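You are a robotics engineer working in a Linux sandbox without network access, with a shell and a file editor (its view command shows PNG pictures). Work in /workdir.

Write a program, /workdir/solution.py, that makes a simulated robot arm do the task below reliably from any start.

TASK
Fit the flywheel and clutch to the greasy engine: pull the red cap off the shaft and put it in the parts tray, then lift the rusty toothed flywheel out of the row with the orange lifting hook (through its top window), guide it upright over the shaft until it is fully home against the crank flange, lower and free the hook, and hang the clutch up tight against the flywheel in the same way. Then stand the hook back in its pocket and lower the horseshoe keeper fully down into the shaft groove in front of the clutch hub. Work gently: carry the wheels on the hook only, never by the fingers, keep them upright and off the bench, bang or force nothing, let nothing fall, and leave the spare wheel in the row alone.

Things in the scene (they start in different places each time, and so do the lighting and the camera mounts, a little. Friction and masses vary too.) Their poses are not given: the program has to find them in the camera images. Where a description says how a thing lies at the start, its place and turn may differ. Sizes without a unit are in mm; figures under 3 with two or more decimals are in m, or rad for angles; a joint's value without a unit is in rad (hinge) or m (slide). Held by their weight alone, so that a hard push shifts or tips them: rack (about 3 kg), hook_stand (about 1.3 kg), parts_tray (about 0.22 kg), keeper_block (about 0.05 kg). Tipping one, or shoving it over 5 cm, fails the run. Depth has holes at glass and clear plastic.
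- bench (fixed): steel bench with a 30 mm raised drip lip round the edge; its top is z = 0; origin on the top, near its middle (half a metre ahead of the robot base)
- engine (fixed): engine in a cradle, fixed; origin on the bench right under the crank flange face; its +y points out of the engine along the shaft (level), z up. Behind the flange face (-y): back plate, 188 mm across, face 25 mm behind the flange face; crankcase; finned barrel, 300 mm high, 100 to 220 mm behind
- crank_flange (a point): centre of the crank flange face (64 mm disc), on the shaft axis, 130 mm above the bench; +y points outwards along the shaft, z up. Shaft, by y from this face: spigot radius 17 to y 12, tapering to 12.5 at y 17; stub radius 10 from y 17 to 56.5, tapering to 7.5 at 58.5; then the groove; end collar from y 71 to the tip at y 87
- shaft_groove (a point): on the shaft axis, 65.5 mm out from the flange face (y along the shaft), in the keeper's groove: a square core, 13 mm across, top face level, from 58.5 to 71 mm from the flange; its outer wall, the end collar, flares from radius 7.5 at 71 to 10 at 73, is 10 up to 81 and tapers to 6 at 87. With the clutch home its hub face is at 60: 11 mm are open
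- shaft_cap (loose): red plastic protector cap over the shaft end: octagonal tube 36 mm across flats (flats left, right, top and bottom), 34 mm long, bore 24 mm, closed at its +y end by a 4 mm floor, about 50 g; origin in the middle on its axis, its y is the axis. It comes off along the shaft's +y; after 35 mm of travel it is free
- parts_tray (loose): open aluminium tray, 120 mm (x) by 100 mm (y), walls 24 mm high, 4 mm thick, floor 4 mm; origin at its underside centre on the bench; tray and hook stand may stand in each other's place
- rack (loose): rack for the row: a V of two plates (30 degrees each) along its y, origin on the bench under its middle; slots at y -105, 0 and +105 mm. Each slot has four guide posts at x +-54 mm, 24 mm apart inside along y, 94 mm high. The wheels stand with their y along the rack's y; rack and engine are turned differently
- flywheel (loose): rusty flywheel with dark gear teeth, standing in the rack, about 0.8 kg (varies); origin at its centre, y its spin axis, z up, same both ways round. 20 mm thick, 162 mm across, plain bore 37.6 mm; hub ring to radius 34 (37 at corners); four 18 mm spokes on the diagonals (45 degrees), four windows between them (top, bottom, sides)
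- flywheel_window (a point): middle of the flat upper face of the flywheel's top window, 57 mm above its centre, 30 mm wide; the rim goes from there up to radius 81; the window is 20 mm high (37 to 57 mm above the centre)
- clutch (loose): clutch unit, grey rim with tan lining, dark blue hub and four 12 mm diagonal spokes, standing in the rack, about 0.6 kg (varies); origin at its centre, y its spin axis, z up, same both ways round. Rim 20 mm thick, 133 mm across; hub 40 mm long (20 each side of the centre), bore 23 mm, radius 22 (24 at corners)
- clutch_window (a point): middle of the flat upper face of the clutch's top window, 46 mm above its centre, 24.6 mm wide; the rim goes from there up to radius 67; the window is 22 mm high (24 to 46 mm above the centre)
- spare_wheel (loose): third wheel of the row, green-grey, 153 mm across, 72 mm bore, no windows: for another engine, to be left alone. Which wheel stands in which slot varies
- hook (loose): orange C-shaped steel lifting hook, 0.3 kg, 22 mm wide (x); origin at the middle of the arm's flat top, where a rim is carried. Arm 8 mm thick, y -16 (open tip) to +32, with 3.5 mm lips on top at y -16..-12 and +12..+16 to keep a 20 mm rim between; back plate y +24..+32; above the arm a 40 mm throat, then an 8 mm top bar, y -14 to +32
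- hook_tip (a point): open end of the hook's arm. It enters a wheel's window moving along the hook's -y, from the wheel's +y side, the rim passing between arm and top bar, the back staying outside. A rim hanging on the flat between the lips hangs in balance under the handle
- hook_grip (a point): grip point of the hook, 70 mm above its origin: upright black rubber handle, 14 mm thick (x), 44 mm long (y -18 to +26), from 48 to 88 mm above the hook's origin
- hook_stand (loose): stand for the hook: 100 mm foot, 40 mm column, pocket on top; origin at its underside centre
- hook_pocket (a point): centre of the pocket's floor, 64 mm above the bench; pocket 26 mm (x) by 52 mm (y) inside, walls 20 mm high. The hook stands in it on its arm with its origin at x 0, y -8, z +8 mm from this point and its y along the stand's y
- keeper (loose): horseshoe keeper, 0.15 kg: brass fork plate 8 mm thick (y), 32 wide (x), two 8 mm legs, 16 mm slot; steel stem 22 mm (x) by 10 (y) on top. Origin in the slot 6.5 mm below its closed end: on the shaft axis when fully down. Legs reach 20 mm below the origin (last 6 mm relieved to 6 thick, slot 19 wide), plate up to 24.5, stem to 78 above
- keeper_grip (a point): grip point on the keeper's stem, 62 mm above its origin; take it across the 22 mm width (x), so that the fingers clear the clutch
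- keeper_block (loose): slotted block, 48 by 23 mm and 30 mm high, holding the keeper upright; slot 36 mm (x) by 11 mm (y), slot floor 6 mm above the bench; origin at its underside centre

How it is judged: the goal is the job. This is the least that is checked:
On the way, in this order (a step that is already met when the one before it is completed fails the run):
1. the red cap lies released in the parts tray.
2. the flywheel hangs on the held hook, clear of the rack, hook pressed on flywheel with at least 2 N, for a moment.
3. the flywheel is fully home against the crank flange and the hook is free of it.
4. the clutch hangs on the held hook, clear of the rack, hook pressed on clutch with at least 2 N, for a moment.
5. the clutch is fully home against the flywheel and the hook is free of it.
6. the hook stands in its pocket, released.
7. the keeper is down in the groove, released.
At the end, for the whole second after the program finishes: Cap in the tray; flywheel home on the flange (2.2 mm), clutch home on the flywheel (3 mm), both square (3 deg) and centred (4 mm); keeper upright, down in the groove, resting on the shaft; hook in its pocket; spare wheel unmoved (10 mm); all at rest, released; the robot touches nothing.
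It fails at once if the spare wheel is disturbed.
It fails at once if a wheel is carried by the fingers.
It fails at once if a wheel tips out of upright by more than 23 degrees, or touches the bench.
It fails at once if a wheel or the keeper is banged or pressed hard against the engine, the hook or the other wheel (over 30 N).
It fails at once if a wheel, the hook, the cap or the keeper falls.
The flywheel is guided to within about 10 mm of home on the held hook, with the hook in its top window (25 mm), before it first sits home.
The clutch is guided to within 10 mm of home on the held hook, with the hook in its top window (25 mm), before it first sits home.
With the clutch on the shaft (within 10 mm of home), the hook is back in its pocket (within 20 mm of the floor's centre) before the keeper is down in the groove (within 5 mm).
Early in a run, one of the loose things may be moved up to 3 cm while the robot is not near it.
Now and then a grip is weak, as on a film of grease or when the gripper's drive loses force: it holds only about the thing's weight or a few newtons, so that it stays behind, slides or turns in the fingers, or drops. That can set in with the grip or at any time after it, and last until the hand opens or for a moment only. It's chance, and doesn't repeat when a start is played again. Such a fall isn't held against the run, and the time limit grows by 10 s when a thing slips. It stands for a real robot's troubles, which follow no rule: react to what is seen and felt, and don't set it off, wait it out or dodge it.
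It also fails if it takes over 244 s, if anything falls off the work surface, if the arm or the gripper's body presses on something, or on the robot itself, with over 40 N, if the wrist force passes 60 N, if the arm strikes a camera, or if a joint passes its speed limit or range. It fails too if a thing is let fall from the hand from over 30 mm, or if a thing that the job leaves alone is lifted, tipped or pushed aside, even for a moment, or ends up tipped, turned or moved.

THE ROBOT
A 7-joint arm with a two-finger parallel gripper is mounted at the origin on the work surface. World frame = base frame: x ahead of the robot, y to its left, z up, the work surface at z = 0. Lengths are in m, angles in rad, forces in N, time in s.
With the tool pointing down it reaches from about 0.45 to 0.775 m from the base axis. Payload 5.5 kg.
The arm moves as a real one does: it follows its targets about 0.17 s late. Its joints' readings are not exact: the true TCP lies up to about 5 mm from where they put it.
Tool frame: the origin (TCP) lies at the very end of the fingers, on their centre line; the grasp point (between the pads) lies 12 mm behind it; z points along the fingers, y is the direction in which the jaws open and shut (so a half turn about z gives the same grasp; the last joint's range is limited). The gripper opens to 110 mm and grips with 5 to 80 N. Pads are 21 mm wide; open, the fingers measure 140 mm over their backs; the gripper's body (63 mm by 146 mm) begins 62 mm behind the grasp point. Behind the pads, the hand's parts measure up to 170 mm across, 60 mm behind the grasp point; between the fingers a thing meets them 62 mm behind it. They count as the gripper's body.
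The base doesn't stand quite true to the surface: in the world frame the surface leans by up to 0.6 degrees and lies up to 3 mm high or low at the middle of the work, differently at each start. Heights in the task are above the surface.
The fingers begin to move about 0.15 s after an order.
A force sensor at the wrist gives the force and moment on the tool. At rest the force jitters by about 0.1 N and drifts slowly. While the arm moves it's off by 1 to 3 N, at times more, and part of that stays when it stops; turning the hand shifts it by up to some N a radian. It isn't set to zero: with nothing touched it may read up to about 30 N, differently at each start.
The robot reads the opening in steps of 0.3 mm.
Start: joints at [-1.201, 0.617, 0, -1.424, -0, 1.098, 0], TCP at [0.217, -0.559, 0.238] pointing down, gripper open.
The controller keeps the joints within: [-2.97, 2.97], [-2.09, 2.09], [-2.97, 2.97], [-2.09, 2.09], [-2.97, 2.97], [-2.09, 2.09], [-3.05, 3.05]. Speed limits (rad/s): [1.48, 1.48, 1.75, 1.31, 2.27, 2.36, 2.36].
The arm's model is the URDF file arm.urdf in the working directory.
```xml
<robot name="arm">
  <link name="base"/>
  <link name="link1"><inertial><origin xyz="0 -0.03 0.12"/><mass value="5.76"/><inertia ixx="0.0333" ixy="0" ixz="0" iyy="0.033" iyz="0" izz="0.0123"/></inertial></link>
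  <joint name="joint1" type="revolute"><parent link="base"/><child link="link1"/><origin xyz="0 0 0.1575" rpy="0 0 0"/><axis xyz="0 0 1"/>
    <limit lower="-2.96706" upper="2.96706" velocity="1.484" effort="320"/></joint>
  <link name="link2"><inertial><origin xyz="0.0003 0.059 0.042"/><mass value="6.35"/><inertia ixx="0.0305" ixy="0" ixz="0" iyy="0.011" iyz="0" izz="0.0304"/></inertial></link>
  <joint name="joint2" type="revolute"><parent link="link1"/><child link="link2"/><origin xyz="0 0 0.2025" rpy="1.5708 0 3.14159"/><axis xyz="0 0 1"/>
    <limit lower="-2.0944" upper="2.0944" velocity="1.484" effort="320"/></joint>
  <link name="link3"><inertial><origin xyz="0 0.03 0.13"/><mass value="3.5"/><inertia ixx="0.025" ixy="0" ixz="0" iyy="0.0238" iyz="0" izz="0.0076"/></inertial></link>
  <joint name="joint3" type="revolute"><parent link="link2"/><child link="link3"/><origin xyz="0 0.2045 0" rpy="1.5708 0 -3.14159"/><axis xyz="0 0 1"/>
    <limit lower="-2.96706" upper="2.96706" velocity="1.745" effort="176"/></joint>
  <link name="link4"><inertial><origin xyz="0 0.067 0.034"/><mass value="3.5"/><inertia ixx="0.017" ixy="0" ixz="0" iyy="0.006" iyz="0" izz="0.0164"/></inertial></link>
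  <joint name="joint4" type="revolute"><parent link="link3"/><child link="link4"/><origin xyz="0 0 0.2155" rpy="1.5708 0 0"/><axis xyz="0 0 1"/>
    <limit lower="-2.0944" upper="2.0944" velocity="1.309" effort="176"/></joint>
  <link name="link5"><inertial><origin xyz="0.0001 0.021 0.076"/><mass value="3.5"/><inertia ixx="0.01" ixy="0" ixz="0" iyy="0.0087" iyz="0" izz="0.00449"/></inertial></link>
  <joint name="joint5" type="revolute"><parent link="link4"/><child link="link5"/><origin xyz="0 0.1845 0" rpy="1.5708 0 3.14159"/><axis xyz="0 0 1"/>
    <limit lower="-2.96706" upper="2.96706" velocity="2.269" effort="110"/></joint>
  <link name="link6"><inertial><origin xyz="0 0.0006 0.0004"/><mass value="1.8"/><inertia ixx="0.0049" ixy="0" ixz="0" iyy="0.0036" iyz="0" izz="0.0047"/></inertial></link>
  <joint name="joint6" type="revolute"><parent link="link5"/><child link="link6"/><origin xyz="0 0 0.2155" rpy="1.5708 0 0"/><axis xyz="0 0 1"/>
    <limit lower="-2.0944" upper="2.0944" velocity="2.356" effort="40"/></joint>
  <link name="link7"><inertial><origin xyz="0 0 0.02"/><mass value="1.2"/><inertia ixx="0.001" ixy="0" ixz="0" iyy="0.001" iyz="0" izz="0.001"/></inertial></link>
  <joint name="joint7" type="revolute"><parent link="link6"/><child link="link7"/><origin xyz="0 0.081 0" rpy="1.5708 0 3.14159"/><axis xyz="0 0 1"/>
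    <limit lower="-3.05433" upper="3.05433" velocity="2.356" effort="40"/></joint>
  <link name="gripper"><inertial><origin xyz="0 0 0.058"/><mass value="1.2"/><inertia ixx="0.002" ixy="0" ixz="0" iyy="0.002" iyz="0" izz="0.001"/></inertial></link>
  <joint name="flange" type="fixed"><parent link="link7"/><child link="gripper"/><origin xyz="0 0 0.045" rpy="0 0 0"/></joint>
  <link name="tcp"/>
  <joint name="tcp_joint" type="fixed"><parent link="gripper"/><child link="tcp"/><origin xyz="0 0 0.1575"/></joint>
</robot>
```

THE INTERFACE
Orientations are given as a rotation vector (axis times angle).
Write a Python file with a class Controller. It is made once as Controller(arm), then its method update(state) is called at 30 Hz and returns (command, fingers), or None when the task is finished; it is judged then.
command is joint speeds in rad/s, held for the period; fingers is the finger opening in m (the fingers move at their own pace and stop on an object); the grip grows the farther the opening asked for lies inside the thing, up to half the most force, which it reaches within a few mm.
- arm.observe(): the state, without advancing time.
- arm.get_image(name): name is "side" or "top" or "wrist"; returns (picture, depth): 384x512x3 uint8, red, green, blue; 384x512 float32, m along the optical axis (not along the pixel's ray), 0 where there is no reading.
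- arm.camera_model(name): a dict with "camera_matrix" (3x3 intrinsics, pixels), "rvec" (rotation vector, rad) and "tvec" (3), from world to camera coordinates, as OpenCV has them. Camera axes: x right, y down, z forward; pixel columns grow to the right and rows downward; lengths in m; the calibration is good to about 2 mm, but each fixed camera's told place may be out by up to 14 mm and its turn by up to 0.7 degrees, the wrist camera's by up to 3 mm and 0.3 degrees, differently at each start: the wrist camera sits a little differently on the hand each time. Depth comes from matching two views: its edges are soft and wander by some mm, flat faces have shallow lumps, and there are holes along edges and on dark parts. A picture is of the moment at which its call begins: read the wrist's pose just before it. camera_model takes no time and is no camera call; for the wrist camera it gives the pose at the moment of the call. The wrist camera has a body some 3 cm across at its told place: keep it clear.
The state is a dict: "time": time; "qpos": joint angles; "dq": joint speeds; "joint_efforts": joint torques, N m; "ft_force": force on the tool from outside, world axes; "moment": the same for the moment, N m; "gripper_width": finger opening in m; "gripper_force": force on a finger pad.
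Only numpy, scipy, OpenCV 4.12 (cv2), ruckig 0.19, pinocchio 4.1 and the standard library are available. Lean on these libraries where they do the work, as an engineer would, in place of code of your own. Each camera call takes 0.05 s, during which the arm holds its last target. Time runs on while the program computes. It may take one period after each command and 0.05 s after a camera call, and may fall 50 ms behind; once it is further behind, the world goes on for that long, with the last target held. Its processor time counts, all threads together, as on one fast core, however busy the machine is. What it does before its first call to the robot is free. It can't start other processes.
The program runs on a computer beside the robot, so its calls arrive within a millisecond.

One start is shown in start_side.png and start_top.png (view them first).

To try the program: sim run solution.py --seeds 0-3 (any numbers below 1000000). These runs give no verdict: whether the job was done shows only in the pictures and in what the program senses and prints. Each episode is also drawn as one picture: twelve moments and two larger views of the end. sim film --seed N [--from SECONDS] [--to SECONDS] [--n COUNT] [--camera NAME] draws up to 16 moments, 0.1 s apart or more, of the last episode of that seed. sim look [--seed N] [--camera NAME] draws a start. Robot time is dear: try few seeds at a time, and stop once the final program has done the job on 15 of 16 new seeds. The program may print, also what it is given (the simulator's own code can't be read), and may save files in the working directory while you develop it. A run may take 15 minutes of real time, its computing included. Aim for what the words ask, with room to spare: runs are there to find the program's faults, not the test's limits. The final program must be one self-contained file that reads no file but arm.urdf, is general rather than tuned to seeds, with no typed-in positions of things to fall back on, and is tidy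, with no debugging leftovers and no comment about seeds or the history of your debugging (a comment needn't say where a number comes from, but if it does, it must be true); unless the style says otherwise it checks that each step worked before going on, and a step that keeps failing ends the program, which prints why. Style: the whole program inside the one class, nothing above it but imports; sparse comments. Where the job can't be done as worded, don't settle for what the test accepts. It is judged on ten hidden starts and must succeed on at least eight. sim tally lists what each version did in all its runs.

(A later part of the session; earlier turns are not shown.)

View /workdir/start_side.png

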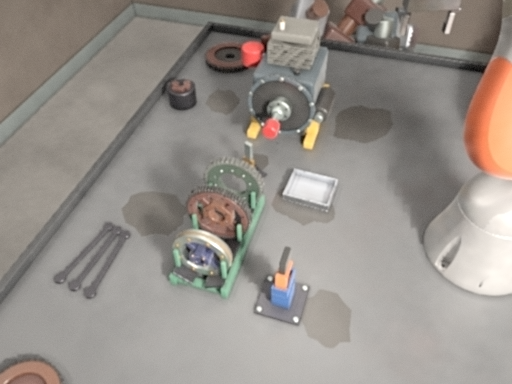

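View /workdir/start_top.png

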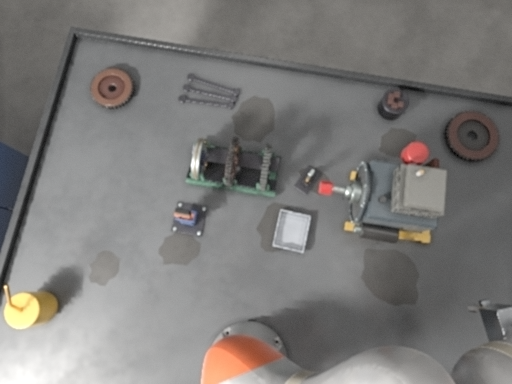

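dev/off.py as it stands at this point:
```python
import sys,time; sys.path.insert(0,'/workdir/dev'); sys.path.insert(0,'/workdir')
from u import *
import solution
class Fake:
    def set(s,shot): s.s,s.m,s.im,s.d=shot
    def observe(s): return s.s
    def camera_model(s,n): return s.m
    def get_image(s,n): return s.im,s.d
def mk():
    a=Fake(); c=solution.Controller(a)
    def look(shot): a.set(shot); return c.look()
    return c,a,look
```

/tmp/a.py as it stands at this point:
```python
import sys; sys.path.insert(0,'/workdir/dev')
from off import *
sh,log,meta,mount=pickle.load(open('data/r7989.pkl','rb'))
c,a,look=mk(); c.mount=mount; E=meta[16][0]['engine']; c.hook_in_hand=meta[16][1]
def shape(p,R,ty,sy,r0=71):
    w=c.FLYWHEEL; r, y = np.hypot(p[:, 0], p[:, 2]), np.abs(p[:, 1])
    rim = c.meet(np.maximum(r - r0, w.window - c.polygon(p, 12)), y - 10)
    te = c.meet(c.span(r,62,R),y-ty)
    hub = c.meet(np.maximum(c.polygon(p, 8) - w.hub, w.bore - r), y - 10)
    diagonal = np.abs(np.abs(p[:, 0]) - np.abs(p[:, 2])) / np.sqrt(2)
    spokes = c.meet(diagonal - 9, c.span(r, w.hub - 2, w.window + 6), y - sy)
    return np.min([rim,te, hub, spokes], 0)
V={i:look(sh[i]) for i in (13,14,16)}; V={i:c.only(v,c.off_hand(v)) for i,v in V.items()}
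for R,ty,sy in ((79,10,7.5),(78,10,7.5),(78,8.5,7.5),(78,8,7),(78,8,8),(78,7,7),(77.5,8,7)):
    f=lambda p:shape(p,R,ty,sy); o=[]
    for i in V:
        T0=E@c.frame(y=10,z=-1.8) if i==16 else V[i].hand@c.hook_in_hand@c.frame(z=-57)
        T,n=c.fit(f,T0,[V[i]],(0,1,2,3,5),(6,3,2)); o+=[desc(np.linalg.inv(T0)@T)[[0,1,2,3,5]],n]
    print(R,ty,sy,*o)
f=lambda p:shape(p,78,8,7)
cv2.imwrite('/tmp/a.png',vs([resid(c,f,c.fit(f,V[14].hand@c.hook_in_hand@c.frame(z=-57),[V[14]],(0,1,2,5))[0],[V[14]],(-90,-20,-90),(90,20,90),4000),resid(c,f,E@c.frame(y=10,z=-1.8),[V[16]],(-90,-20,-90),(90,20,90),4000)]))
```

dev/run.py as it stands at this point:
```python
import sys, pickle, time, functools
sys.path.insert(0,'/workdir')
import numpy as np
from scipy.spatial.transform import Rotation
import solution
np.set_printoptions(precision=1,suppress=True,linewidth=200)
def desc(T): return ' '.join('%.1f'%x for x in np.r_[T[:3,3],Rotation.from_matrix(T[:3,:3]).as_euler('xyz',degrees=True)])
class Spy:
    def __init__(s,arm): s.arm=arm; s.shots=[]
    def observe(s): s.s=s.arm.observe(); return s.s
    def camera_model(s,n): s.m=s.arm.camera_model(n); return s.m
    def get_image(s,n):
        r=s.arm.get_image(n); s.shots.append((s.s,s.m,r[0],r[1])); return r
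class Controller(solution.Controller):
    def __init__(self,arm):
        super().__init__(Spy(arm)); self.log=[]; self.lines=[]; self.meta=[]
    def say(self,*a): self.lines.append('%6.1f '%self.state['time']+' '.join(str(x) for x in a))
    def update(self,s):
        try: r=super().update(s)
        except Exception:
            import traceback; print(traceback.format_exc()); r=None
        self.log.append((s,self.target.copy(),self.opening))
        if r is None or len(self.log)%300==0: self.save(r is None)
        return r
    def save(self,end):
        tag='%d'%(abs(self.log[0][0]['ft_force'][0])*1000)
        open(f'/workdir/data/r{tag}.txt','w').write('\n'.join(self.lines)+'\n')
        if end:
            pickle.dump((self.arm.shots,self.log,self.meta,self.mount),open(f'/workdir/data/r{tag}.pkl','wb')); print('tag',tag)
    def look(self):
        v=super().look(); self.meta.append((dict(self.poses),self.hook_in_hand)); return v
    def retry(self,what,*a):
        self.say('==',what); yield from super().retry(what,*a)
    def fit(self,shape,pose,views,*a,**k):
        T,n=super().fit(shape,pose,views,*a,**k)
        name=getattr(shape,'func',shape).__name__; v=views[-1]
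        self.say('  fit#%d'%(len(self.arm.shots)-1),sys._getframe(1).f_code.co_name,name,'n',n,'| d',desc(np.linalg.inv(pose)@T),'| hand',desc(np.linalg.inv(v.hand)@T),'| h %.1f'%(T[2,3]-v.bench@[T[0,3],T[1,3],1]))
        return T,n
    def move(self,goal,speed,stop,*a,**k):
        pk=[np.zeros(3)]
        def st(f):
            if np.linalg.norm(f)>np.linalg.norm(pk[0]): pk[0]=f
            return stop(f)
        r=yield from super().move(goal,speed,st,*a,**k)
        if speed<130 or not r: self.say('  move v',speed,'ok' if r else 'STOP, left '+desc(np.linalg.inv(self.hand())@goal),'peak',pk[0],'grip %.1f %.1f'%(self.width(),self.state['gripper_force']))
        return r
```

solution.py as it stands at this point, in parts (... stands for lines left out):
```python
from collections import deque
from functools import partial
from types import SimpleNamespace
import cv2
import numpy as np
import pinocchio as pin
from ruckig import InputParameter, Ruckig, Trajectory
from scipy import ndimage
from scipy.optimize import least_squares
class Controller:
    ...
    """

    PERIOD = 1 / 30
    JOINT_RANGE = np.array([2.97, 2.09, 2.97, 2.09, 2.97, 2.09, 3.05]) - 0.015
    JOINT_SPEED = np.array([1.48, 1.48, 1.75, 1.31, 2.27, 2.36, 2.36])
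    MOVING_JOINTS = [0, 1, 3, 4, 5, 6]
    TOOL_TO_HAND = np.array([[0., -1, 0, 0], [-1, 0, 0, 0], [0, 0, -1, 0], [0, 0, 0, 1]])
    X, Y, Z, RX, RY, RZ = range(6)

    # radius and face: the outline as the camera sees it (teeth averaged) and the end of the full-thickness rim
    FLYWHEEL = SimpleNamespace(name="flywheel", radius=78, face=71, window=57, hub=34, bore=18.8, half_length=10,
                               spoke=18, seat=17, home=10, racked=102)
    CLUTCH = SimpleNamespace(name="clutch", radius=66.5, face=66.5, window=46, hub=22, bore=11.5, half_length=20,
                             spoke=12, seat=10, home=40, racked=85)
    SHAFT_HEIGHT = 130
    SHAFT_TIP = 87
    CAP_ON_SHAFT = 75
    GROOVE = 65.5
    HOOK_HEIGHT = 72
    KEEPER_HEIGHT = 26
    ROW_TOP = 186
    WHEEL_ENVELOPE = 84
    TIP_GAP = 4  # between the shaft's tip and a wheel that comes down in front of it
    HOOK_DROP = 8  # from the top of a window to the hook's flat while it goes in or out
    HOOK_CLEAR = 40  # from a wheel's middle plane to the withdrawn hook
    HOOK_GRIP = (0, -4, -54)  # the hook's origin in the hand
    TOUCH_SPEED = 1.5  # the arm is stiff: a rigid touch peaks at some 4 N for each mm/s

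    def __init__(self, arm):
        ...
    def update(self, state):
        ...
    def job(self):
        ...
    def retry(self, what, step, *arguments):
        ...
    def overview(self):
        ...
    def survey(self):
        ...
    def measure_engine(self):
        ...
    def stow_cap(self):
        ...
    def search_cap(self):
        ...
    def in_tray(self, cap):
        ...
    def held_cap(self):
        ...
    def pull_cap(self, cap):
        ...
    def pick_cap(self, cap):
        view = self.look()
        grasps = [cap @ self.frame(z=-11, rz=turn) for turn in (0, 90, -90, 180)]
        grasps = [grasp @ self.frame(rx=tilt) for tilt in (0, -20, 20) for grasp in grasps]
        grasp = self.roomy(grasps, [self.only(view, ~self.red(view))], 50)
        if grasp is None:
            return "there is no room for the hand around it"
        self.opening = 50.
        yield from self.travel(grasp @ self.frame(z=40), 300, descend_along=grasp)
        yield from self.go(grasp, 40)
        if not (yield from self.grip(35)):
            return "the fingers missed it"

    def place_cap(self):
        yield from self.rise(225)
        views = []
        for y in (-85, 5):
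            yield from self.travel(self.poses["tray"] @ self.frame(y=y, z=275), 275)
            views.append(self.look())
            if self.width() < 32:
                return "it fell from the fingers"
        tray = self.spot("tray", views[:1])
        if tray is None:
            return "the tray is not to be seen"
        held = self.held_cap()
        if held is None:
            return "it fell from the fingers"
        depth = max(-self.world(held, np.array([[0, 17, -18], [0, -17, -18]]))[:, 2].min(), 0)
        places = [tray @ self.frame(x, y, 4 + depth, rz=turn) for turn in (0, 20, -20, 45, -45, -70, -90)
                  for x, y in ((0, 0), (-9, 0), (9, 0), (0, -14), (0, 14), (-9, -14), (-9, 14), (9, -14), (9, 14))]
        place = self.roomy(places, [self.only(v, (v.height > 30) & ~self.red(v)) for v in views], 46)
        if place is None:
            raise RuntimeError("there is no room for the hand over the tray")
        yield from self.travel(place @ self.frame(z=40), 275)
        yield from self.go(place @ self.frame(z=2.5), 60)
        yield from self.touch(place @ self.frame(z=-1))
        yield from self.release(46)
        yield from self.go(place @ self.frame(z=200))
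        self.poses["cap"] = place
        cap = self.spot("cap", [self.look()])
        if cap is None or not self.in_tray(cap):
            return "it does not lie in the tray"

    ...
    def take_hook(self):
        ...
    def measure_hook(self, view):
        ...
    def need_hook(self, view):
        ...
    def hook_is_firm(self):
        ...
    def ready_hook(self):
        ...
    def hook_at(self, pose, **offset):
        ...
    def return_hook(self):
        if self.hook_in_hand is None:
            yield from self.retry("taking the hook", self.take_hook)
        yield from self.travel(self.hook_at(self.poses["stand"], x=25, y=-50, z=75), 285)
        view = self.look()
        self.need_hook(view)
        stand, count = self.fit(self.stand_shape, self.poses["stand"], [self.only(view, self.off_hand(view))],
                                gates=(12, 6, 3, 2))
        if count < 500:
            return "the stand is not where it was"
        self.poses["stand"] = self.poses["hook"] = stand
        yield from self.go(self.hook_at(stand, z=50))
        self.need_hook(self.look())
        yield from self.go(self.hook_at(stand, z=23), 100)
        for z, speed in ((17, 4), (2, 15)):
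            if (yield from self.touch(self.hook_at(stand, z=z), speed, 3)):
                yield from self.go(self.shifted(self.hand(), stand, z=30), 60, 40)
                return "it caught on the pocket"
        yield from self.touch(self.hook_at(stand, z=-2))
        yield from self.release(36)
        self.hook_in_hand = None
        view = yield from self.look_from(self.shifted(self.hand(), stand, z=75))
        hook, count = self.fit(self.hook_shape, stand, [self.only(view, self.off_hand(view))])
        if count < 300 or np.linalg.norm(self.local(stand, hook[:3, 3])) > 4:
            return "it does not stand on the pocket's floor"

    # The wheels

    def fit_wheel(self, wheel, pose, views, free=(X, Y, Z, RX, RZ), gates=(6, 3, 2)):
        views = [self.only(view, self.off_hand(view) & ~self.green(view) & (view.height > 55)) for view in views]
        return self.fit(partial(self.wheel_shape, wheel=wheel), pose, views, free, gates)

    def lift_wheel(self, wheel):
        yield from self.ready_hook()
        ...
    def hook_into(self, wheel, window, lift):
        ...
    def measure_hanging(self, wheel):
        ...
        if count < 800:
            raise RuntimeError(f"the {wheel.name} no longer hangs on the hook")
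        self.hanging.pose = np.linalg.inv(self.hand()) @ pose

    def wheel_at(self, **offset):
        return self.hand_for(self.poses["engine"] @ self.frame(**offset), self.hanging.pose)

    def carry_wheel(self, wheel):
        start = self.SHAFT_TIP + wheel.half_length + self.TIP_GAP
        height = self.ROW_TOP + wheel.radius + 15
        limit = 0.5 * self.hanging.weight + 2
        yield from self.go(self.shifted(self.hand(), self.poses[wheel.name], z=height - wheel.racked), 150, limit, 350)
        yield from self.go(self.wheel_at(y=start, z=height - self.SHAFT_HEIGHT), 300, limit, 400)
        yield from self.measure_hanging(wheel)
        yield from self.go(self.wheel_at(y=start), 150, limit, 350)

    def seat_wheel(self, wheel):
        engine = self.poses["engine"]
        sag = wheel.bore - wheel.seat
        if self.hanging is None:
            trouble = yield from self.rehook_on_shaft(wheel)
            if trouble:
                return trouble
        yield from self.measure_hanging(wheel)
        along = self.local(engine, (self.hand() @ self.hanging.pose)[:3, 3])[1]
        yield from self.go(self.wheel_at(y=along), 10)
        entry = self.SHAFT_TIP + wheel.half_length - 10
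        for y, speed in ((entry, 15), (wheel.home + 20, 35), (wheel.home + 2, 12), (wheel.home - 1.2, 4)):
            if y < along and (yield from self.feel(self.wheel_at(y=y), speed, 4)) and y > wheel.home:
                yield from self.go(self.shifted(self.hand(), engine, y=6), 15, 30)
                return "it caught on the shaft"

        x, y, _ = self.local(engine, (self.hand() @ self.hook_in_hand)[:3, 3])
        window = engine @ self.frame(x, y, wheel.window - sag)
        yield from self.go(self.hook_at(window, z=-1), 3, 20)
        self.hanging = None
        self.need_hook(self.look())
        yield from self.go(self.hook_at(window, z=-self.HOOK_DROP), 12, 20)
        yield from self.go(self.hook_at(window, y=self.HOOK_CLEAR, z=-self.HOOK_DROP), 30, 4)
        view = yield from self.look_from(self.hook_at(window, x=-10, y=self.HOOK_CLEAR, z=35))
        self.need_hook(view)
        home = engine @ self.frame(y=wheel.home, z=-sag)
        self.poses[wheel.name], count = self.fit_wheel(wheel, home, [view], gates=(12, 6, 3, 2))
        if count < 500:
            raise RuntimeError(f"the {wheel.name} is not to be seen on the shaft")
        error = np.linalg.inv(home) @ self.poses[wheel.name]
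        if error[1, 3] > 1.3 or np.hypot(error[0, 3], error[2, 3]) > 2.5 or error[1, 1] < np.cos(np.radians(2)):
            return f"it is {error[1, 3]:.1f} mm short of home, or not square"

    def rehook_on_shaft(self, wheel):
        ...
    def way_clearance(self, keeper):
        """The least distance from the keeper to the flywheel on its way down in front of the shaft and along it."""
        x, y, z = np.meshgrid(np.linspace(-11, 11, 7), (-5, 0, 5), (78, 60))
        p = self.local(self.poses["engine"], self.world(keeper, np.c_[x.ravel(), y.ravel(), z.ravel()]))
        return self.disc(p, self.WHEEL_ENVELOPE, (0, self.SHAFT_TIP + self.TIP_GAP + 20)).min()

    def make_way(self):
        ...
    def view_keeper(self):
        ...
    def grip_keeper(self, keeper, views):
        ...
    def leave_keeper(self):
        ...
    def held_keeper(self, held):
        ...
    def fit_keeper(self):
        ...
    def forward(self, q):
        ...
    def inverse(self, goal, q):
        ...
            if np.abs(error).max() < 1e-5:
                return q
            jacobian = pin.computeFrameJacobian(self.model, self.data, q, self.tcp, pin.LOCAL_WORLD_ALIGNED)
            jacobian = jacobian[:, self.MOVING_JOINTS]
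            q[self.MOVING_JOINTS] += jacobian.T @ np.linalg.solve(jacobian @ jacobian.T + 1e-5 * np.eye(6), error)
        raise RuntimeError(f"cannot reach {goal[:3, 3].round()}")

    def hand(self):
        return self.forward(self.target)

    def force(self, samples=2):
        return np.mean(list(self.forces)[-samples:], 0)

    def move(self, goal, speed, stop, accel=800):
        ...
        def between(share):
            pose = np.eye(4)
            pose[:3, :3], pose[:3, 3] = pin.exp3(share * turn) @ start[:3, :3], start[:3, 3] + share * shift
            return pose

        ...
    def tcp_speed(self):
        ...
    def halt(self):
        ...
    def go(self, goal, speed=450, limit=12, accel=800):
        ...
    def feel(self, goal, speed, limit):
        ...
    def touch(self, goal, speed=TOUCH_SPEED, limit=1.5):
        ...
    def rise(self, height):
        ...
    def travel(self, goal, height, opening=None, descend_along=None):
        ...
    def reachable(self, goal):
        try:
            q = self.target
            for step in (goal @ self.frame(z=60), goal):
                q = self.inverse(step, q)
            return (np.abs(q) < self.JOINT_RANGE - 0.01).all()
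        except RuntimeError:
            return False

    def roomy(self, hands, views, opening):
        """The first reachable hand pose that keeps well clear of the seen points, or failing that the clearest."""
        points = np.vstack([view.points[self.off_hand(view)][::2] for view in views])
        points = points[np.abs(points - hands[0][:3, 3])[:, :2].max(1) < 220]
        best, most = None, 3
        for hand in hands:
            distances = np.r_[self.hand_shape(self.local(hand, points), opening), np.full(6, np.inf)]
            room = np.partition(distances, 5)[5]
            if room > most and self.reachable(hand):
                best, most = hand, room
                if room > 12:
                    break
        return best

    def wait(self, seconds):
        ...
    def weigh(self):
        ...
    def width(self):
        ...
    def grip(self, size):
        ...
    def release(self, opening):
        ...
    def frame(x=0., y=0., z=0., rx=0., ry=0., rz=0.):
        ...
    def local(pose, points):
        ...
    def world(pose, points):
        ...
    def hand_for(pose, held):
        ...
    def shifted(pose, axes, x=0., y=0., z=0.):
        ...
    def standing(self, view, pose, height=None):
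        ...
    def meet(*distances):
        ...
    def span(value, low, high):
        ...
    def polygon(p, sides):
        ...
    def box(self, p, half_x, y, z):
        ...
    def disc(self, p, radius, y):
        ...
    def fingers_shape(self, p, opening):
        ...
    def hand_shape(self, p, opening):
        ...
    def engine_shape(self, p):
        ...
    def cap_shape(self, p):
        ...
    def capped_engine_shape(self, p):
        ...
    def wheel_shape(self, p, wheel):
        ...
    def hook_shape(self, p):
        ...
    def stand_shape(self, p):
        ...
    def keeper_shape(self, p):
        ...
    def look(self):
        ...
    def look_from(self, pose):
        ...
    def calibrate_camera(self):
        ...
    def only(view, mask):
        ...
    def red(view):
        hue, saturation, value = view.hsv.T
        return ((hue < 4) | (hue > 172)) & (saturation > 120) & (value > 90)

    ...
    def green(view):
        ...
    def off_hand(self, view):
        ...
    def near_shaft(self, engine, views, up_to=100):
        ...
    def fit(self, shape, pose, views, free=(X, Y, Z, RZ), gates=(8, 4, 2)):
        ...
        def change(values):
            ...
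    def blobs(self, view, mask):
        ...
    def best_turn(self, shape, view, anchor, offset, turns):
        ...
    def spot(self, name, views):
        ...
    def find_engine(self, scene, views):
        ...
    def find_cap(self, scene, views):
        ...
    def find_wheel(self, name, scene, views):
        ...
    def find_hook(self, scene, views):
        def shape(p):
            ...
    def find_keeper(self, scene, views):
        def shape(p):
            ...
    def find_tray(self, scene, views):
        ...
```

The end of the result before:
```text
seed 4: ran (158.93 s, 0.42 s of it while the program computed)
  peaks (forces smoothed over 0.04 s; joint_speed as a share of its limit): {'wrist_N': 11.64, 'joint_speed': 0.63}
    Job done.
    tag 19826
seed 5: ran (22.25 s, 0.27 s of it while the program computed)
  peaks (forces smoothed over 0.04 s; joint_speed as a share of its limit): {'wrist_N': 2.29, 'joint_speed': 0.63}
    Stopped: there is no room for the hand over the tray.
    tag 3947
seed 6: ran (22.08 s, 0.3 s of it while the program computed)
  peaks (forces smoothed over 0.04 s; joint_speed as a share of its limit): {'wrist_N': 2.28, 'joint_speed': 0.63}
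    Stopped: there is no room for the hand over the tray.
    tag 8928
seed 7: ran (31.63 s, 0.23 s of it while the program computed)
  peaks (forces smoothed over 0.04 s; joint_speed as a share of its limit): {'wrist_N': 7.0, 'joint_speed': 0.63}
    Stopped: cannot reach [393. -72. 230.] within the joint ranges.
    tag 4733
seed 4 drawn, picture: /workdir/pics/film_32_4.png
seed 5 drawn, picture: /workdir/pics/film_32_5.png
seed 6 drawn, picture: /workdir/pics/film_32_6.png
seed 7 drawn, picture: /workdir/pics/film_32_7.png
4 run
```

```bash
cd /workdir; cat > /tmp/a.py <<'E'
import sys; sys.path.insert(0,'/workdir/dev')
from off import *
for tag in ('3947','8928'):
    sh,log,meta,mount=pickle.load(open(f'data/r{tag}.pkl','rb'))
    c,a,look=mk(); c.mount=mount; c.poses=meta[-1][0]; c.target=log[-1][1]
    V=[look(sh[i]) for i in (-3,-2)]; tray=c.poses['tray']; print(desc(tray))
    h=tray@c.frame(z=11); print(c.reachable(h))
    for v in V:
        v=c.only(v,(v.height>30)&~c.red(v)&c.off_hand(v)); d=c.hand_shape(c.local(h,v.points),46); o=np.argsort(d)[:200:20]
        print(d[o],c.local(v.hand,v.points[o]),v.hsv[o])
sh,log,meta,mount=pickle.load(open(f'data/r4733.pkl','rb')); q=log[-1][1]; print(q,desc(c.forward(q)))
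for z in (10,60,126,180,230,285,380):
    for r in range(450,300,-2):
        try:q=c.inverse(c.frame(r,0,z),np.array([0,.4,0,-1.8,0,.9,-1.5]))
        except: break
        if (abs(q)>c.JOINT_RANGE).any(): break
    print(z,r,q)
for z in (10,126,230,285,345,380,400):
    q=np.array([0,.4,0,-1.8,0,.9,-1.5])
    for r in range(600,900,2):
        try:q=c.inverse(c.frame(r,0,z),q)
        except: break
    print(z,r,q)
E
python3 /tmp/a.py; grep -A32 "making way" data/r19826.txt; grep -A30 "fitting the k" data/r19826.txt; tail -3 data/r4733.txt
```

```text
[368.92 174.63   1.58   0.66  -0.42  -0.  ]
False
[36.185  36.7024 36.8125 36.9381 37.0368 37.1029 37.2034 37.2698 37.3745 38.4462] [[ -2.281   18.1696   2.0945]
 [-14.349   17.651   13.0941]
 [ -4.8295  17.5418   5.1822]
 [ -7.7833  17.4159   7.9684]
 [  3.9264  17.3184  -2.2336]
 [ -8.8977  17.2512   4.3212]
 [-10.2382  17.1503  11.7211]
 [-11.8575  17.0837  12.9787]
 [ -8.9581  16.9798   0.1872]
 [  5.7703  15.9094  -8.4204]] [[  1 119 218]
 [  1 116 230]
 [  1 115 230]
 [  1 114 232]
 [  1 116 215]
 [  1 112 226]
 [  1 119 231]
 [  1 120 232]
 [  1  98 223]
 [  1 102 210]]
[-11.995  -10.0079  71.2247  71.5051  71.8342  72.1445  72.5365  72.8789  73.2496  73.6547] [[  16.7454   15.5121   19.6658]
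 [  16.8881   17.4996   14.1751]
 [  15.1995  149.4364 -137.2371]
 [  14.4425  149.9399 -122.0653]
 [  13.707   150.4801 -128.2559]
 [  16.6769  149.9517 -115.5778]
 [  12.9367  151.4041 -140.8761]
 [  19.4858  149.8031 -140.9868]
 [  13.5351  151.9857 -117.2157]
 [  17.7284  151.2049 -117.0814]] [[  1 112 250]
 [  1 115 246]
 [ 12  41  31]
 [ 15  30  34]
 [ 12  30  43]
 [ 15  20  50]
 [ 10  95  59]
 [  0  13  20]
 [ 15  22  47]
 [ 12  18  69]]
[462.83  41.8    3.52   0.06   0.08  -5.  ]
True
[35.8864 36.5542 36.7956 37.2162 77.6625 79.2024 80.1879 80.5302 80.8934 81.2703] [[  -2.3045   18.678     0.6998]
 [   5.5381   18.0061   -1.2268]
 [   9.0817   17.7662   -0.2857]
 [  16.9781   17.3667   11.8876]
 [ 100.8247  -18.9695 -140.9656]
 [  97.125   -21.7666 -139.1072]
 [ 146.0945  154.577  -172.59  ]
 [  99.7075  -22.3626 -137.4468]
 [ 145.65    156.8713 -174.1602]
 [ 145.6881  157.5688 -179.6213]] [[  1 110 216]
 [  1 109 212]
 [  1 119 205]
 [  1 118 188]
 [175   9 167]
 [173  13 153]
 [ 15  26  60]
 [  0   0 255]
 [ 15  23  67]
 [ 15  27  57]]
[-12.0275 -10.3116  82.1072  82.5563  82.8372  83.0739  83.3711  83.5854  83.7965  84.1045] [[   8.537    15.7692   -9.4333]
 [   6.2348   17.4944   -4.3837]
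 [ 147.5486   66.551  -183.9829]
 [ 144.3026   72.8563 -171.6218]
 [ 145.3254   71.7887 -171.2007]
 [ 147.4468   68.7219 -180.2034]
 [ 149.5768   65.4057 -169.2518]
 [ 146.2422   71.7361 -168.9363]
 [ 146.6407   71.4952 -158.4822]
 [ 149.3266   67.4589 -161.948 ]] [[  1  98 210]
 [  1 101 218]
 [ 18  14  90]
 [ 15  28  54]
 [ 10  26  58]
 [ 12  20  63]
 [ 18  18  69]
 [ 13  25  71]
 [ 17  26  69]
 [ 13  25  70]]
[ 0.5115  0.2646  0.     -1.9875  0.0019  0.875  -0.886 ] [370.13 208.23 230.     0.59  -0.59 -10.  ]
10 410 [-0.      0.733   0.     -2.0803 -0.      0.3283 -1.5708]
60 416 [-0.      0.6131  0.     -2.0776 -0.      0.451  -1.5708]
126 414 [-0.      0.4552  0.     -2.0758 -0.      0.6106 -1.5708]
180 404 [-0.      0.3236  0.     -2.0755 -0.      0.7425 -1.5708]
230 386 [-0.      0.1938  0.     -2.0802 -0.      0.8677 -1.5708]
285 360 [-0.      0.0481  0.     -2.0784 -0.      1.0151 -1.5708]
380 302 [-0.     -0.1991  0.     -2.0438 -0.      1.2969 -1.5708]
10 818 [ 0.      1.5973  0.     -0.1125  0.      1.4319 -1.5708]
126 820 [ 0.      1.476   0.     -0.0705  0.      1.5951 -1.5708]
230 806 [ 0.      1.3235  0.     -0.1201  0.      1.6979 -1.5708]
285 794 [ 0.      1.2648  0.     -0.0996  0.      1.7772 -1.5708]
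345 776 [ 0.      1.195   0.     -0.0858  0.      1.8608 -1.5708]
380 762 [ 0.      1.1291  0.     -0.1266  0.      1.8859 -1.5708]
400 754 [ 0.      1.1081  0.     -0.1156  0.      1.9178 -1.5708]
  27.5 == making way for the wheels
  31.1   fit#12 find_keeper shape n 170 | d -0.5 -0.7 -0.6 0.0 0.0 -3.7 | hand 17.4 52.2 -317.3 -0.1 -0.1 2.3 | h 25.4
  32.5   fit#13 find_keeper shape n 820 | d 0.4 -0.2 -0.3 0.0 0.0 1.8 | hand 25.7 -20.8 -222.0 -0.1 -0.1 1.8 | h 25.5
  34.7   fit#14 grip_keeper keeper_shape n 1450 | d -0.1 -0.2 1.6 0.0 0.0 -0.7 | hand -0.1 -0.2 -101.6 -0.0 -0.0 -0.7 | h 26.3
  35.4   move v 60 ok peak [ 0.1 -0.   0.6] grip 39.9 0.0
  36.5   move v 60 ok peak [0.1 0.1 0.9] grip 39.9 0.0
  37.9   move v 10 ok peak [ 0.1 -0.1 -1.5] grip 21.6 40.0
  39.4   move v 8 ok peak [-0.7  0.  -0.4] grip 21.6 40.0
  40.6   move v 1.5 ok peak [ 0.  -0.3  0.9] grip 21.6 40.0
  42.5   move v 100 ok peak [-0.4  0.5 -1.1] grip 41.6 0.0
  45.1   fit#15 find_keeper shape n 93 | d -1.9 -2.7 -1.0 0.0 0.0 2.2 | hand 23.2 54.5 -317.8 -0.1 -0.1 -3.8 | h 25.0
  46.4   fit#16 find_keeper shape n 697 | d -1.6 -1.6 -0.1 0.0 0.0 3.9 | hand 25.7 -17.3 -221.9 -0.1 -0.1 3.9 | h 25.7
  46.4 == lifting the flywheel
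  46.4 == taking the hook
  49.8   fit#17 find_hook shape n 4548 | d -1.0 -8.1 0.4 0.0 0.0 -2.2 | hand 25.2 14.9 -138.8 -0.1 -0.1 179.4 | h 72.4
  49.8   fit#17 find_hook shape n 4920 | d 0.4 0.5 0.4 0.0 0.0 -2.0 | hand 25.1 -0.7 -138.8 0.1 0.1 -0.3 | h 72.4
  51.1   fit#18 take_hook stand_shape n 6210 | d -0.2 -0.2 -0.2 0.0 0.0 -0.4 | hand -70.0 -5.2 -135.2 0.0 0.0 -0.4 | h 72.1
  51.1   fit#18 take_hook hook_shape n 3478 | d 0.1 0.3 0.5 0.0 0.0 1.8 | hand -69.7 -4.7 -134.5 0.0 0.0 1.8 | h 72.9
  53.5   move v 120 ok peak [-0.4 -0.2  1.1] grip 36.0 0.0
  55.2   move v 25 ok peak [ 0.1  0.3 -4.1] grip 13.9 39.7
  55.2   fit#19 measure_hook hook_shape n 3692 | d 0.0 0.1 0.5 0.1 0.0 0.0 | hand 0.0 -3.9 -53.5 0.1 0.0 0.0 | h 80.5
  56.1   move v 60 ok peak [-0.4 -0.3  1.1] grip 13.9 39.7
  60.3   fit#20 measure_hook hook_shape n 3514 | d 0.0 0.1 -0.1 0.1 0.0 0.0 | hand 0.0 -3.8 -53.5 0.2 0.0 0.0 | h 221.6
  61.6   fit#21 fit_wheel wheel_shape n 4090 | d -0.0 0.1 0.5 0.0 0.0 0.5 | hand 0.1 -39.7 -163.3 0.0 -0.0 0.5 | h 102.7
  61.6   fit#21 fit_wheel wheel_shape n 4060 | d -0.0 0.0 0.1 0.1 0.0 -0.0 | hand 0.0 -39.7 -163.2 0.1 -0.0 0.5 | h 102.8
  63.4   move v 100 ok peak [0.5 0.4 1. ] grip 13.9 39.7
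  63.4   fit#22 measure_hook hook_shape n 3496 | d 0.0 -0.2 0.0 -0.2 0.0 0.0 | hand 0.0 -4.0 -53.5 0.0 0.0 0.0 | h 151.5
  64.1   move v 40 ok peak [-0.1  0.8  0.3] grip 13.9 39.7
  65.5   move v 6 ok peak [ 0.3  0.5 -0.2] grip 13.9 39.7
  66.8   move v 25 ok peak [-0.2 -0.5  0.2] grip 13.9 39.7
  67.7   move v 20 ok peak [-0.3  0.2 -0.6] grip 13.9 39.7
  69.4   move v 4 ok peak [-0.  -0.2 -7.5] grip 13.9 39.7
  69.7   fit#23 measure_hook hook_shape n 3518 | d 0.0 0.1 -0.0 0.1 0.0 0.0 | hand 0.0 -3.9 -53.5 0.1 0.0 0.0 | h 162.7
 128.5 == fitting the keeper
 132.8   fit#39 find_keeper shape n 101 | d -1.7 -2.3 -0.5 0.0 0.0 0.6 | hand 19.4 48.3 -317.3 -0.1 -0.1 -11.4 | h 25.5
 134.2   fit#40 find_keeper shape n 775 | d -1.3 -1.6 -0.3 0.0 0.0 2.6 | hand 25.5 -18.4 -222.0 -0.1 -0.1 2.6 | h 25.5
 136.4   fit#41 grip_keeper keeper_shape n 1349 | d 0.3 0.3 1.5 0.0 0.0 -1.0 | hand 0.3 0.3 -101.6 -0.0 -0.0 -1.0 | h 26.2
 137.1   move v 60 ok peak [ 0.7 -0.2 -0.2] grip 39.9 0.0
 138.2   move v 60 ok peak [-0.3 -0.   1.1] grip 39.9 0.0
 139.9   move v 25 ok peak [-0.5  0.4 -1.4] grip 21.6 39.8
 139.9   fit#42 held_keeper keeper_shape n 2102 | d 0.0 -0.2 0.7 -0.2 0.0 0.0 | hand 0.0 -0.2 -57.3 -0.2 0.0 0.0 | h 36.3
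 140.8   move v 80 ok peak [ 0.6 -0.6 -0.8] grip 21.6 39.8
 144.5   fit#43 held_keeper keeper_shape n 2043 | d 0.0 0.0 0.2 0.1 0.0 0.0 | hand 0.0 -0.1 -57.1 -0.1 0.0 0.0 | h 191.3
 145.3   move v 50 ok peak [-0.2  0.2  1.1] grip 21.6 39.8
 154.3   move v 5 ok peak [-0.1 -0.6  0.3] grip 21.6 39.8
 155.6   move v 1.5 STOP, left 0.0 -0.0 -2.8 -0.0 -0.0 0.0 peak [-0.3  0.3  2.2] grip 21.6 39.8
 157.5   move v 100 ok peak [ 0.5 -0.   1. ] grip 41.6 0.0
 157.5   fit#44 fit_keeper keeper_shape n 1084 | d 1.7 0.6 0.3 0.6 0.0 -0.0 | hand 1.7 0.5 -107.3 0.5 0.0 0.0 | h 131.2
  29.6 == making way for the wheels
  29.6 == lifting the flywheel
  29.6 == taking the hook
```

```bash
cd /workdir; cat > /tmp/a.py <<'E'
import sys; sys.path.insert(0,'/workdir/dev')
from off import *
import copy
out=[]
for tag,hang,on,rk in (('7989',(27,28),30,(23,24)),('19826',(32,33),35,(28,29))):
    sh,log,meta,mount=pickle.load(open(f'data/r{tag}.pkl','rb'))
    c,a,look=mk(); c.mount=mount; E=meta[on][0]['engine']; c.hook_in_hand=meta[on][1]
    V={i:look(sh[i]) for i in hang+(on,)+rk}
    for R in (66.5,66,65.5):
        w=copy.copy(c.CLUTCH); w.radius=w.face=R; o=[]
        for i in hang+(on,):
            T0=E@c.frame(y=40,z=-1.5) if i==on else V[i].hand@c.hook_in_hand@c.frame(z=-46)
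            T,n=c.fit_wheel(w,T0,[V[i]]); o+=[desc(np.linalg.inv(T0)@T)[[0,1,2,3,5]].round(1)]
        T0=meta[on][0]['clutch']
        for vs_ in ([V[rk[0]]],[V[rk[1]]],[V[rk[0]],V[rk[1]]]):
            T,n=c.fit_wheel(w,T0,vs_); o+=[desc(np.linalg.inv(T0)@T)[[0,1,2,3,5]].round(1)]
        print(R,*o)
    f=lambda p:c.wheel_shape(p,c.CLUTCH); v=c.only(V[hang[1]],c.off_hand(V[hang[1]]))
    out.append(resid(c,f,c.fit_wheel(c.CLUTCH,v.hand@c.hook_in_hand@c.frame(z=-46),[v],(0,1,5))[0],[v],(-75,-25,-75),(75,25,75),4500))
cv2.imwrite('/tmp/a.png',vs(out))
for i in range(4,20):
    sh,log=pickle.load(open(f'data/s{i}.pkl','rb')); S={s[0]:s[1:] for s in sh}
    c,a,look=mk(); a.set(S['w0']); c.calibrate_camera(); V=[look(S[n]) for n in ('s0','s1','s2')]
    E=c.spot('engine',V); F=c.spot('flywheel',V); r=[]
    for T,f in ((E@c.frame(y=75),c.cap_shape),(F,lambda p:c.disc(p,70,(-10,10)))):
        h=np.vstack([v.hsv[abs(f(c.local(T,v.points)))<2] for v in V]).astype(int); h[:,0]=(h[:,0]+90)%180-90
        r.append(np.percentile(h,[10,50,90],axis=0).T.round().astype(int).tolist())
    print(i,*r)
E
python3 /tmp/a.py
```

View /tmp/a.png

```text
66.5 [-0.3  0.2 -1.8 -0.4  0.3] [-0.5  0.4 -1.8 -0.1  0.4] [ 0.7 -0.6 -1.1  0.2  0.2] [ 1.1  2.3 -0.7  4.5 -1.2] [ 1.1 -0.2 -0.4  0.2 -1.1] [ 1.   0.1 -0.7  1.5 -1.3]
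66 [-0.3  0.2 -1.2 -0.4  0.3] [-0.5  0.4 -1.2 -0.2  0.4] [ 0.5 -0.6 -0.6  0.2  0.2] [ 1.1  1.  -0.2  3.2 -1.2] [ 0.9 -0.2  0.   0.  -1.1] [ 1.  -0.  -0.2  1.2 -1.4]
65.5 [-0.3  0.2 -0.6 -0.4  0.3] [-0.5  0.3 -0.7 -0.2  0.4] [ 0.2 -0.6 -0.1  0.2  0.2] [ 1.1 -0.5  0.3  1.7 -1.4] [ 0.8 -0.3  0.4 -0.1 -1.2] [ 1.  -0.2  0.3  0.8 -1.4]
66.5 [-0.1  0.3 -2.  -0.1  0.8] [-0.2  0.4 -2.   0.2  0.9] [ 0.5  0.5 -1.6 -0.1  0.3] [0.  2.7 0.2 3.8 0.6] [ 0.9  0.1  0.8  0.2 -1.1] [ 0.2  0.5  0.2  1.1 -1.2]
66 [-0.   0.2 -1.4 -0.1  0.8] [-0.1  0.4 -1.5  0.2  0.9] [ 0.2  0.5 -1.2 -0.1  0.3] [0.  1.7 0.7 2.8 0.5] [ 0.6  0.1  1.2  0.2 -1.2] [ 0.1  0.4  0.7  1.  -1.2]
65.5 [-0.   0.2 -0.9 -0.2  0.8] [-0.1  0.3 -1.   0.   0.9] [ 0.1  0.5 -0.7 -0.1  0.3] [0.  0.6 1.2 1.7 0.2] [ 0.4 -0.   1.5  0.1 -1.2] [ 0.1  0.2  1.2  0.6 -1.2]
4 [[0, 1, 1], [135, 151, 167], [188, 227, 247]] [[6, 9, 21], [31, 62, 102], [40, 55, 115]]
5 [[1, 1, 1], [148, 161, 170], [166, 232, 248]] [[5, 9, 41], [27, 53, 98], [25, 55, 116]]
6 [[1, 1, 1], [145, 160, 172], [195, 239, 253]] [[5, 8, 13], [47, 86, 114], [38, 82, 125]]
7 [[0, 1, 1], [150, 162, 174], [200, 232, 241]] [[5, 7, 10], [42, 81, 111], [51, 106, 124]]
8 [[0, 1, 1], [134, 154, 176], [188, 228, 247]] [[6, 7, 10], [46, 83, 104], [63, 110, 134]]
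9 [[1, 1, 1], [126, 143, 159], [161, 210, 221]] [[6, 9, 16], [34, 81, 116], [34, 67, 111]]
10 [[1, 1, 1], [138, 155, 173], [193, 232, 249]] [[11, 15, 21], [23, 34, 44], [76, 128, 150]]
11 [[0, 1, 1], [134, 154, 163], [185, 213, 224]] [[5, 7, 9], [35, 86, 112], [59, 100, 122]]
12 [[0, 1, 1], [115, 133, 160], [151, 231, 246]] [[5, 8, 11], [36, 64, 95], [44, 83, 146]]
13 [[1, 1, 1], [138, 155, 167], [190, 236, 255]] [[6, 8, 19], [26, 62, 86], [54, 97, 129]]
14 [[1, 1, 1], [151, 162, 170], [177, 221, 237]] [[7, 9, 14], [39, 75, 105], [43, 64, 114]]
15 [[0, 1, 1], [130, 151, 166], [178, 213, 228]] [[5, 9, 17], [22, 45, 72], [38, 57, 108]]
16 [[0, 1, 1], [138, 148, 160], [179, 235, 246]] [[6, 9, 30], [27, 50, 84], [45, 79, 118]]
17 [[0, 0, 0], [134, 158, 174], [194, 240, 255]] [[4, 8, 15], [33, 75, 115], [34, 75, 117]]
18 [[1, 1, 1], [124, 149, 167], [161, 222, 237]] [[5, 7, 11], [36, 75, 103], [65, 112, 136]]
19 [[0, 1, 1], [130, 151, 169], [175, 203, 221]] [[5, 10, 71], [17, 40, 93], [38, 54, 111]]
```

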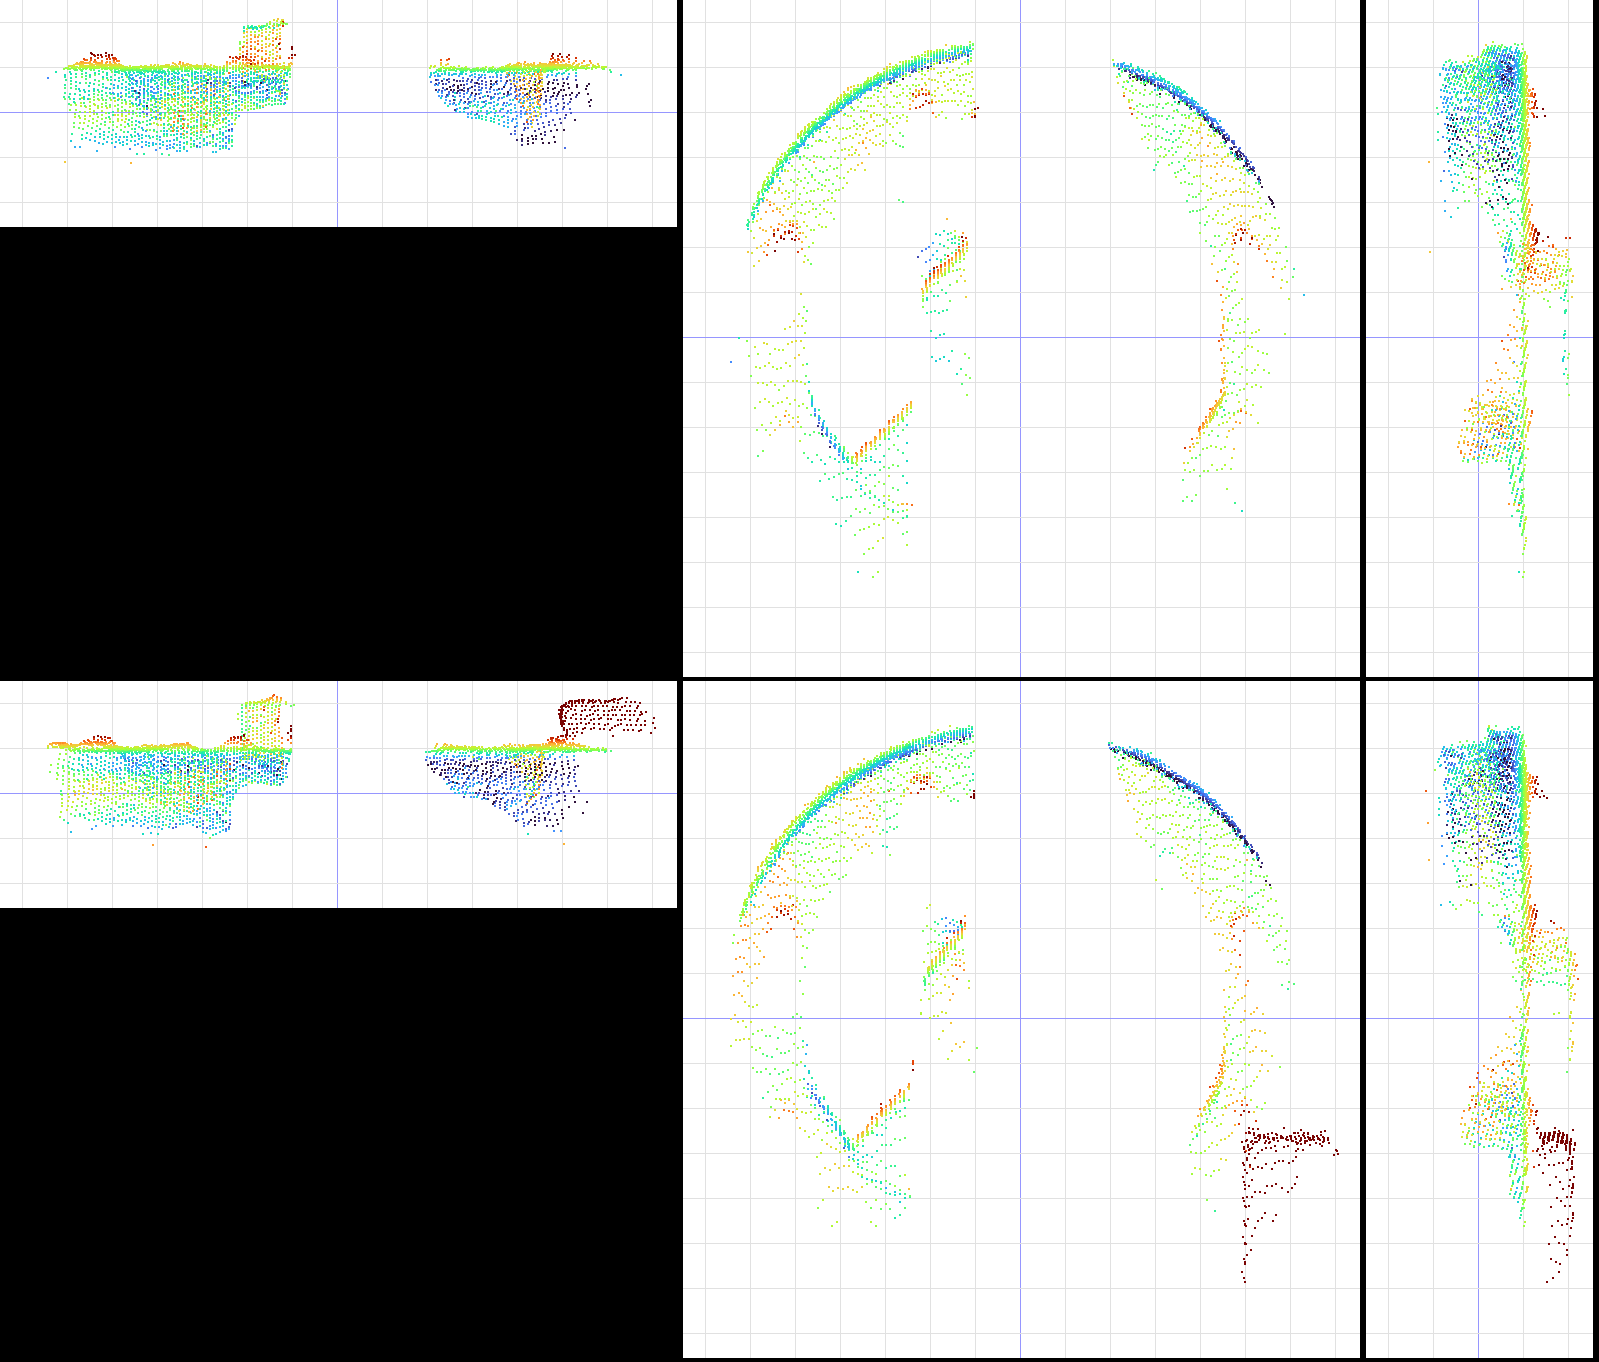

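```bash
cd /workdir; python3 - <<'E'
s=open('solution.py').read()
def rep(a,b,n=1):
    global s
    assert s.count(a)>=1,a
    s=s.replace(a,b)
rep("radius=66.5, face=66.5,","radius=65.3, face=65.3,")
rep("spoke=18, seat=17, home=10, racked=102)","spoke=18, seat=17, home=10, racked=102, envelope=84)")
rep("spoke=12, seat=10, home=40, racked=85)","spoke=12, seat=10, home=40, racked=85, envelope=70)")
rep("    WHEEL_ENVELOPE = 84\n","    POST_TOP = 94\n")
rep("    X, Y, Z, RX","    SHOULDER = np.array([0, 0, 360.])\n    WRIST_IN_HAND = np.array([0, 0, 283.5])\n    WRIST_REACH = (420, 806)\n    X, Y, Z, RX")
rep("(saturation > 120) & (value > 90)","(saturation > 90) & (value > 110)")
rep('''        return self.disc(p, self.WHEEL_ENVELOPE, (0, self.SHAFT_TIP + self.TIP_GAP + 20)).min()''',
'''        return min(self.disc(p, radius, (0, self.entry_y(wheel) + half)).min() for wheel in (self.FLYWHEEL, self.CLUTCH)
                   for radius, half in ((wheel.envelope, 10), (wheel.hub + 3, wheel.half_length)))''')
rep("from the keeper to the flywheel on its way","from the keeper to a wheel on its way")
a=s.index('    def carry_wheel'); b=s.index('    def seat_wheel')
s=s[:a]+'''    def entry_y(self, wheel):
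        return self.SHAFT_TIP + self.TIP_GAP + wheel.half_length

    def carry_wheel(self, wheel):
        racked = self.poses[wheel.name]
        lifted = self.hand()
        height = self.ROW_TOP + wheel.envelope + 12
        limit = 0.5 * self.hanging.weight + 2
        inwards = max(0, 1.2 * (np.hypot(*racked[:2, 3]) - 715))
        if inwards:
            yield from self.go(self.shifted(lifted, racked, z=self.POST_TOP + wheel.envelope + 4 - wheel.racked), 150, limit, 350)
        yield from self.go(self.shifted(lifted, racked, x=-inwards, z=height - wheel.racked), 150, limit, 350)
        yield from self.go(self.wheel_at(y=self.entry_y(wheel), z=height - self.SHAFT_HEIGHT), 300, limit, 400)
        yield from self.measure_hanging(wheel)
        yield from self.go(self.wheel_at(y=self.entry_y(wheel)), 150, limit, 350)

'''+s[b:]
rep('''start[:3, 3] + share * shift
            return pose
''','''start[:3, 3] + share * shift
            return self.within_reach(pose)
''')
rep('''    def hand(self):''','''    def within_reach(self, hand):
        """Where the elbow can fold or stretch no further, leans the hand a little about the lower end of its load."""
        pivot = self.world(hand, np.array([0, 0, -60.]))
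        across = np.array([-pivot[1], pivot[0], 0]) / np.hypot(*pivot[:2])
        for _ in range(3):
            wrist = self.world(hand, self.WRIST_IN_HAND)
            reach = np.linalg.norm(wrist - self.SHOULDER)
            lack = np.clip(reach, *self.WRIST_REACH) - reach
            if lack == 0:
                break
            lean = np.eye(4)
            lean[:3, :3] = pin.exp3(across * lack * reach / (np.cross(across, wrist - pivot) @ (wrist - self.SHOULDER)))
            lean[:3, 3] = pivot - lean[:3, :3] @ pivot
            hand = lean @ hand
        return hand

    def hand(self):''')
rep('''            q = self.target
            for step in (goal @ self.frame(z=60), goal):
                q = self.inverse(step, q)
            return (np.abs(q) < self.JOINT_RANGE - 0.01).all()
''','''            return (np.abs(self.inverse(goal, self.target)) < self.JOINT_RANGE).all()
''')
rep('''        for hand in hands:
            distances = np.r_[self.hand_shape(self.local(hand, points), opening), np.full(6, np.inf)]
            room = np.partition(distances, 5)[5]
            if room > most and self.reachable(hand):''','''        for hand in hands:
            leant = self.within_reach(hand)
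            distances = np.r_[self.hand_shape(self.local(leant, points), opening), np.full(6, np.inf)]
            room = np.partition(distances, 5)[5]
            if room > most and self.reachable(leant):''')
rep('''[self.only(v, (v.height > 30) & ~self.red(v)) for v in views], 46)''','''[self.only(v, (v.height > 30) & (v.height < 235)) for v in views], 46)''')
rep('''[self.only(view, ~self.red(view))], 50)''','''[self.only(view, np.linalg.norm(view.points - cap[:3, 3], axis=1) > 30)], 50)''')
rep('''        self.poses["stand"] = self.poses["hook"] = stand
''','''        if np.linalg.norm((stand - self.poses["stand"])[:3, 3]) > 2.5:
            self.poses["stand"] = stand
        stand = self.poses["hook"] = self.poses["stand"]
''')
open('solution.py','w').write(s)
s=open('dev/run.py').read()
rep('''        def st(f):
''','''        at=[]
        def st(f):
            if not at and abs(f[2])>2.5 and speed<5: at.append('contact at %.1f above goal'%(self.forward(np.array(self.state['qpos']))-goal)[2,3])
''')
rep("self.state['gripper_force']))","self.state['gripper_force']),*at)")
open('dev/run.py','w').write(s)
E
cat > dev/sum.sh <<'E'
#!/bin/bash
grep -E "==|STOP|contact|fit_wheel|fit_keeper|held_keeper" /workdir/data/r$1.txt | cut -c1-170
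E
chmod +x dev/sum.sh; sim run dev/run.py --seeds 5-8 | grep -v -e printed -e drawn
```

```text
seed 5: ran (142.67 s, 0.41 s of it while the program computed)
  peaks (forces smoothed over 0.04 s; joint_speed as a share of its limit): {'wrist_N': 12.17, 'joint_speed': 0.63}
    Job done.
    tag 3947
seed 6: ran (142.32 s, 0.42 s of it while the program computed)
  peaks (forces smoothed over 0.04 s; joint_speed as a share of its limit): {'wrist_N': 10.93, 'joint_speed': 0.63}
    Job done.
    tag 8928
seed 7: ran (143.57 s, 0.43 s of it while the program computed)
  peaks (forces smoothed over 0.04 s; joint_speed as a share of its limit): {'wrist_N': 10.98, 'joint_speed': 0.66}
    Job done.
    tag 4733
seed 8: ran (140.59 s, 0.42 s of it while the program computed)
  peaks (forces smoothed over 0.04 s; joint_speed as a share of its limit): {'wrist_N': 12.87, 'joint_speed': 0.63}
    Job done.
    tag 315
4 run
```

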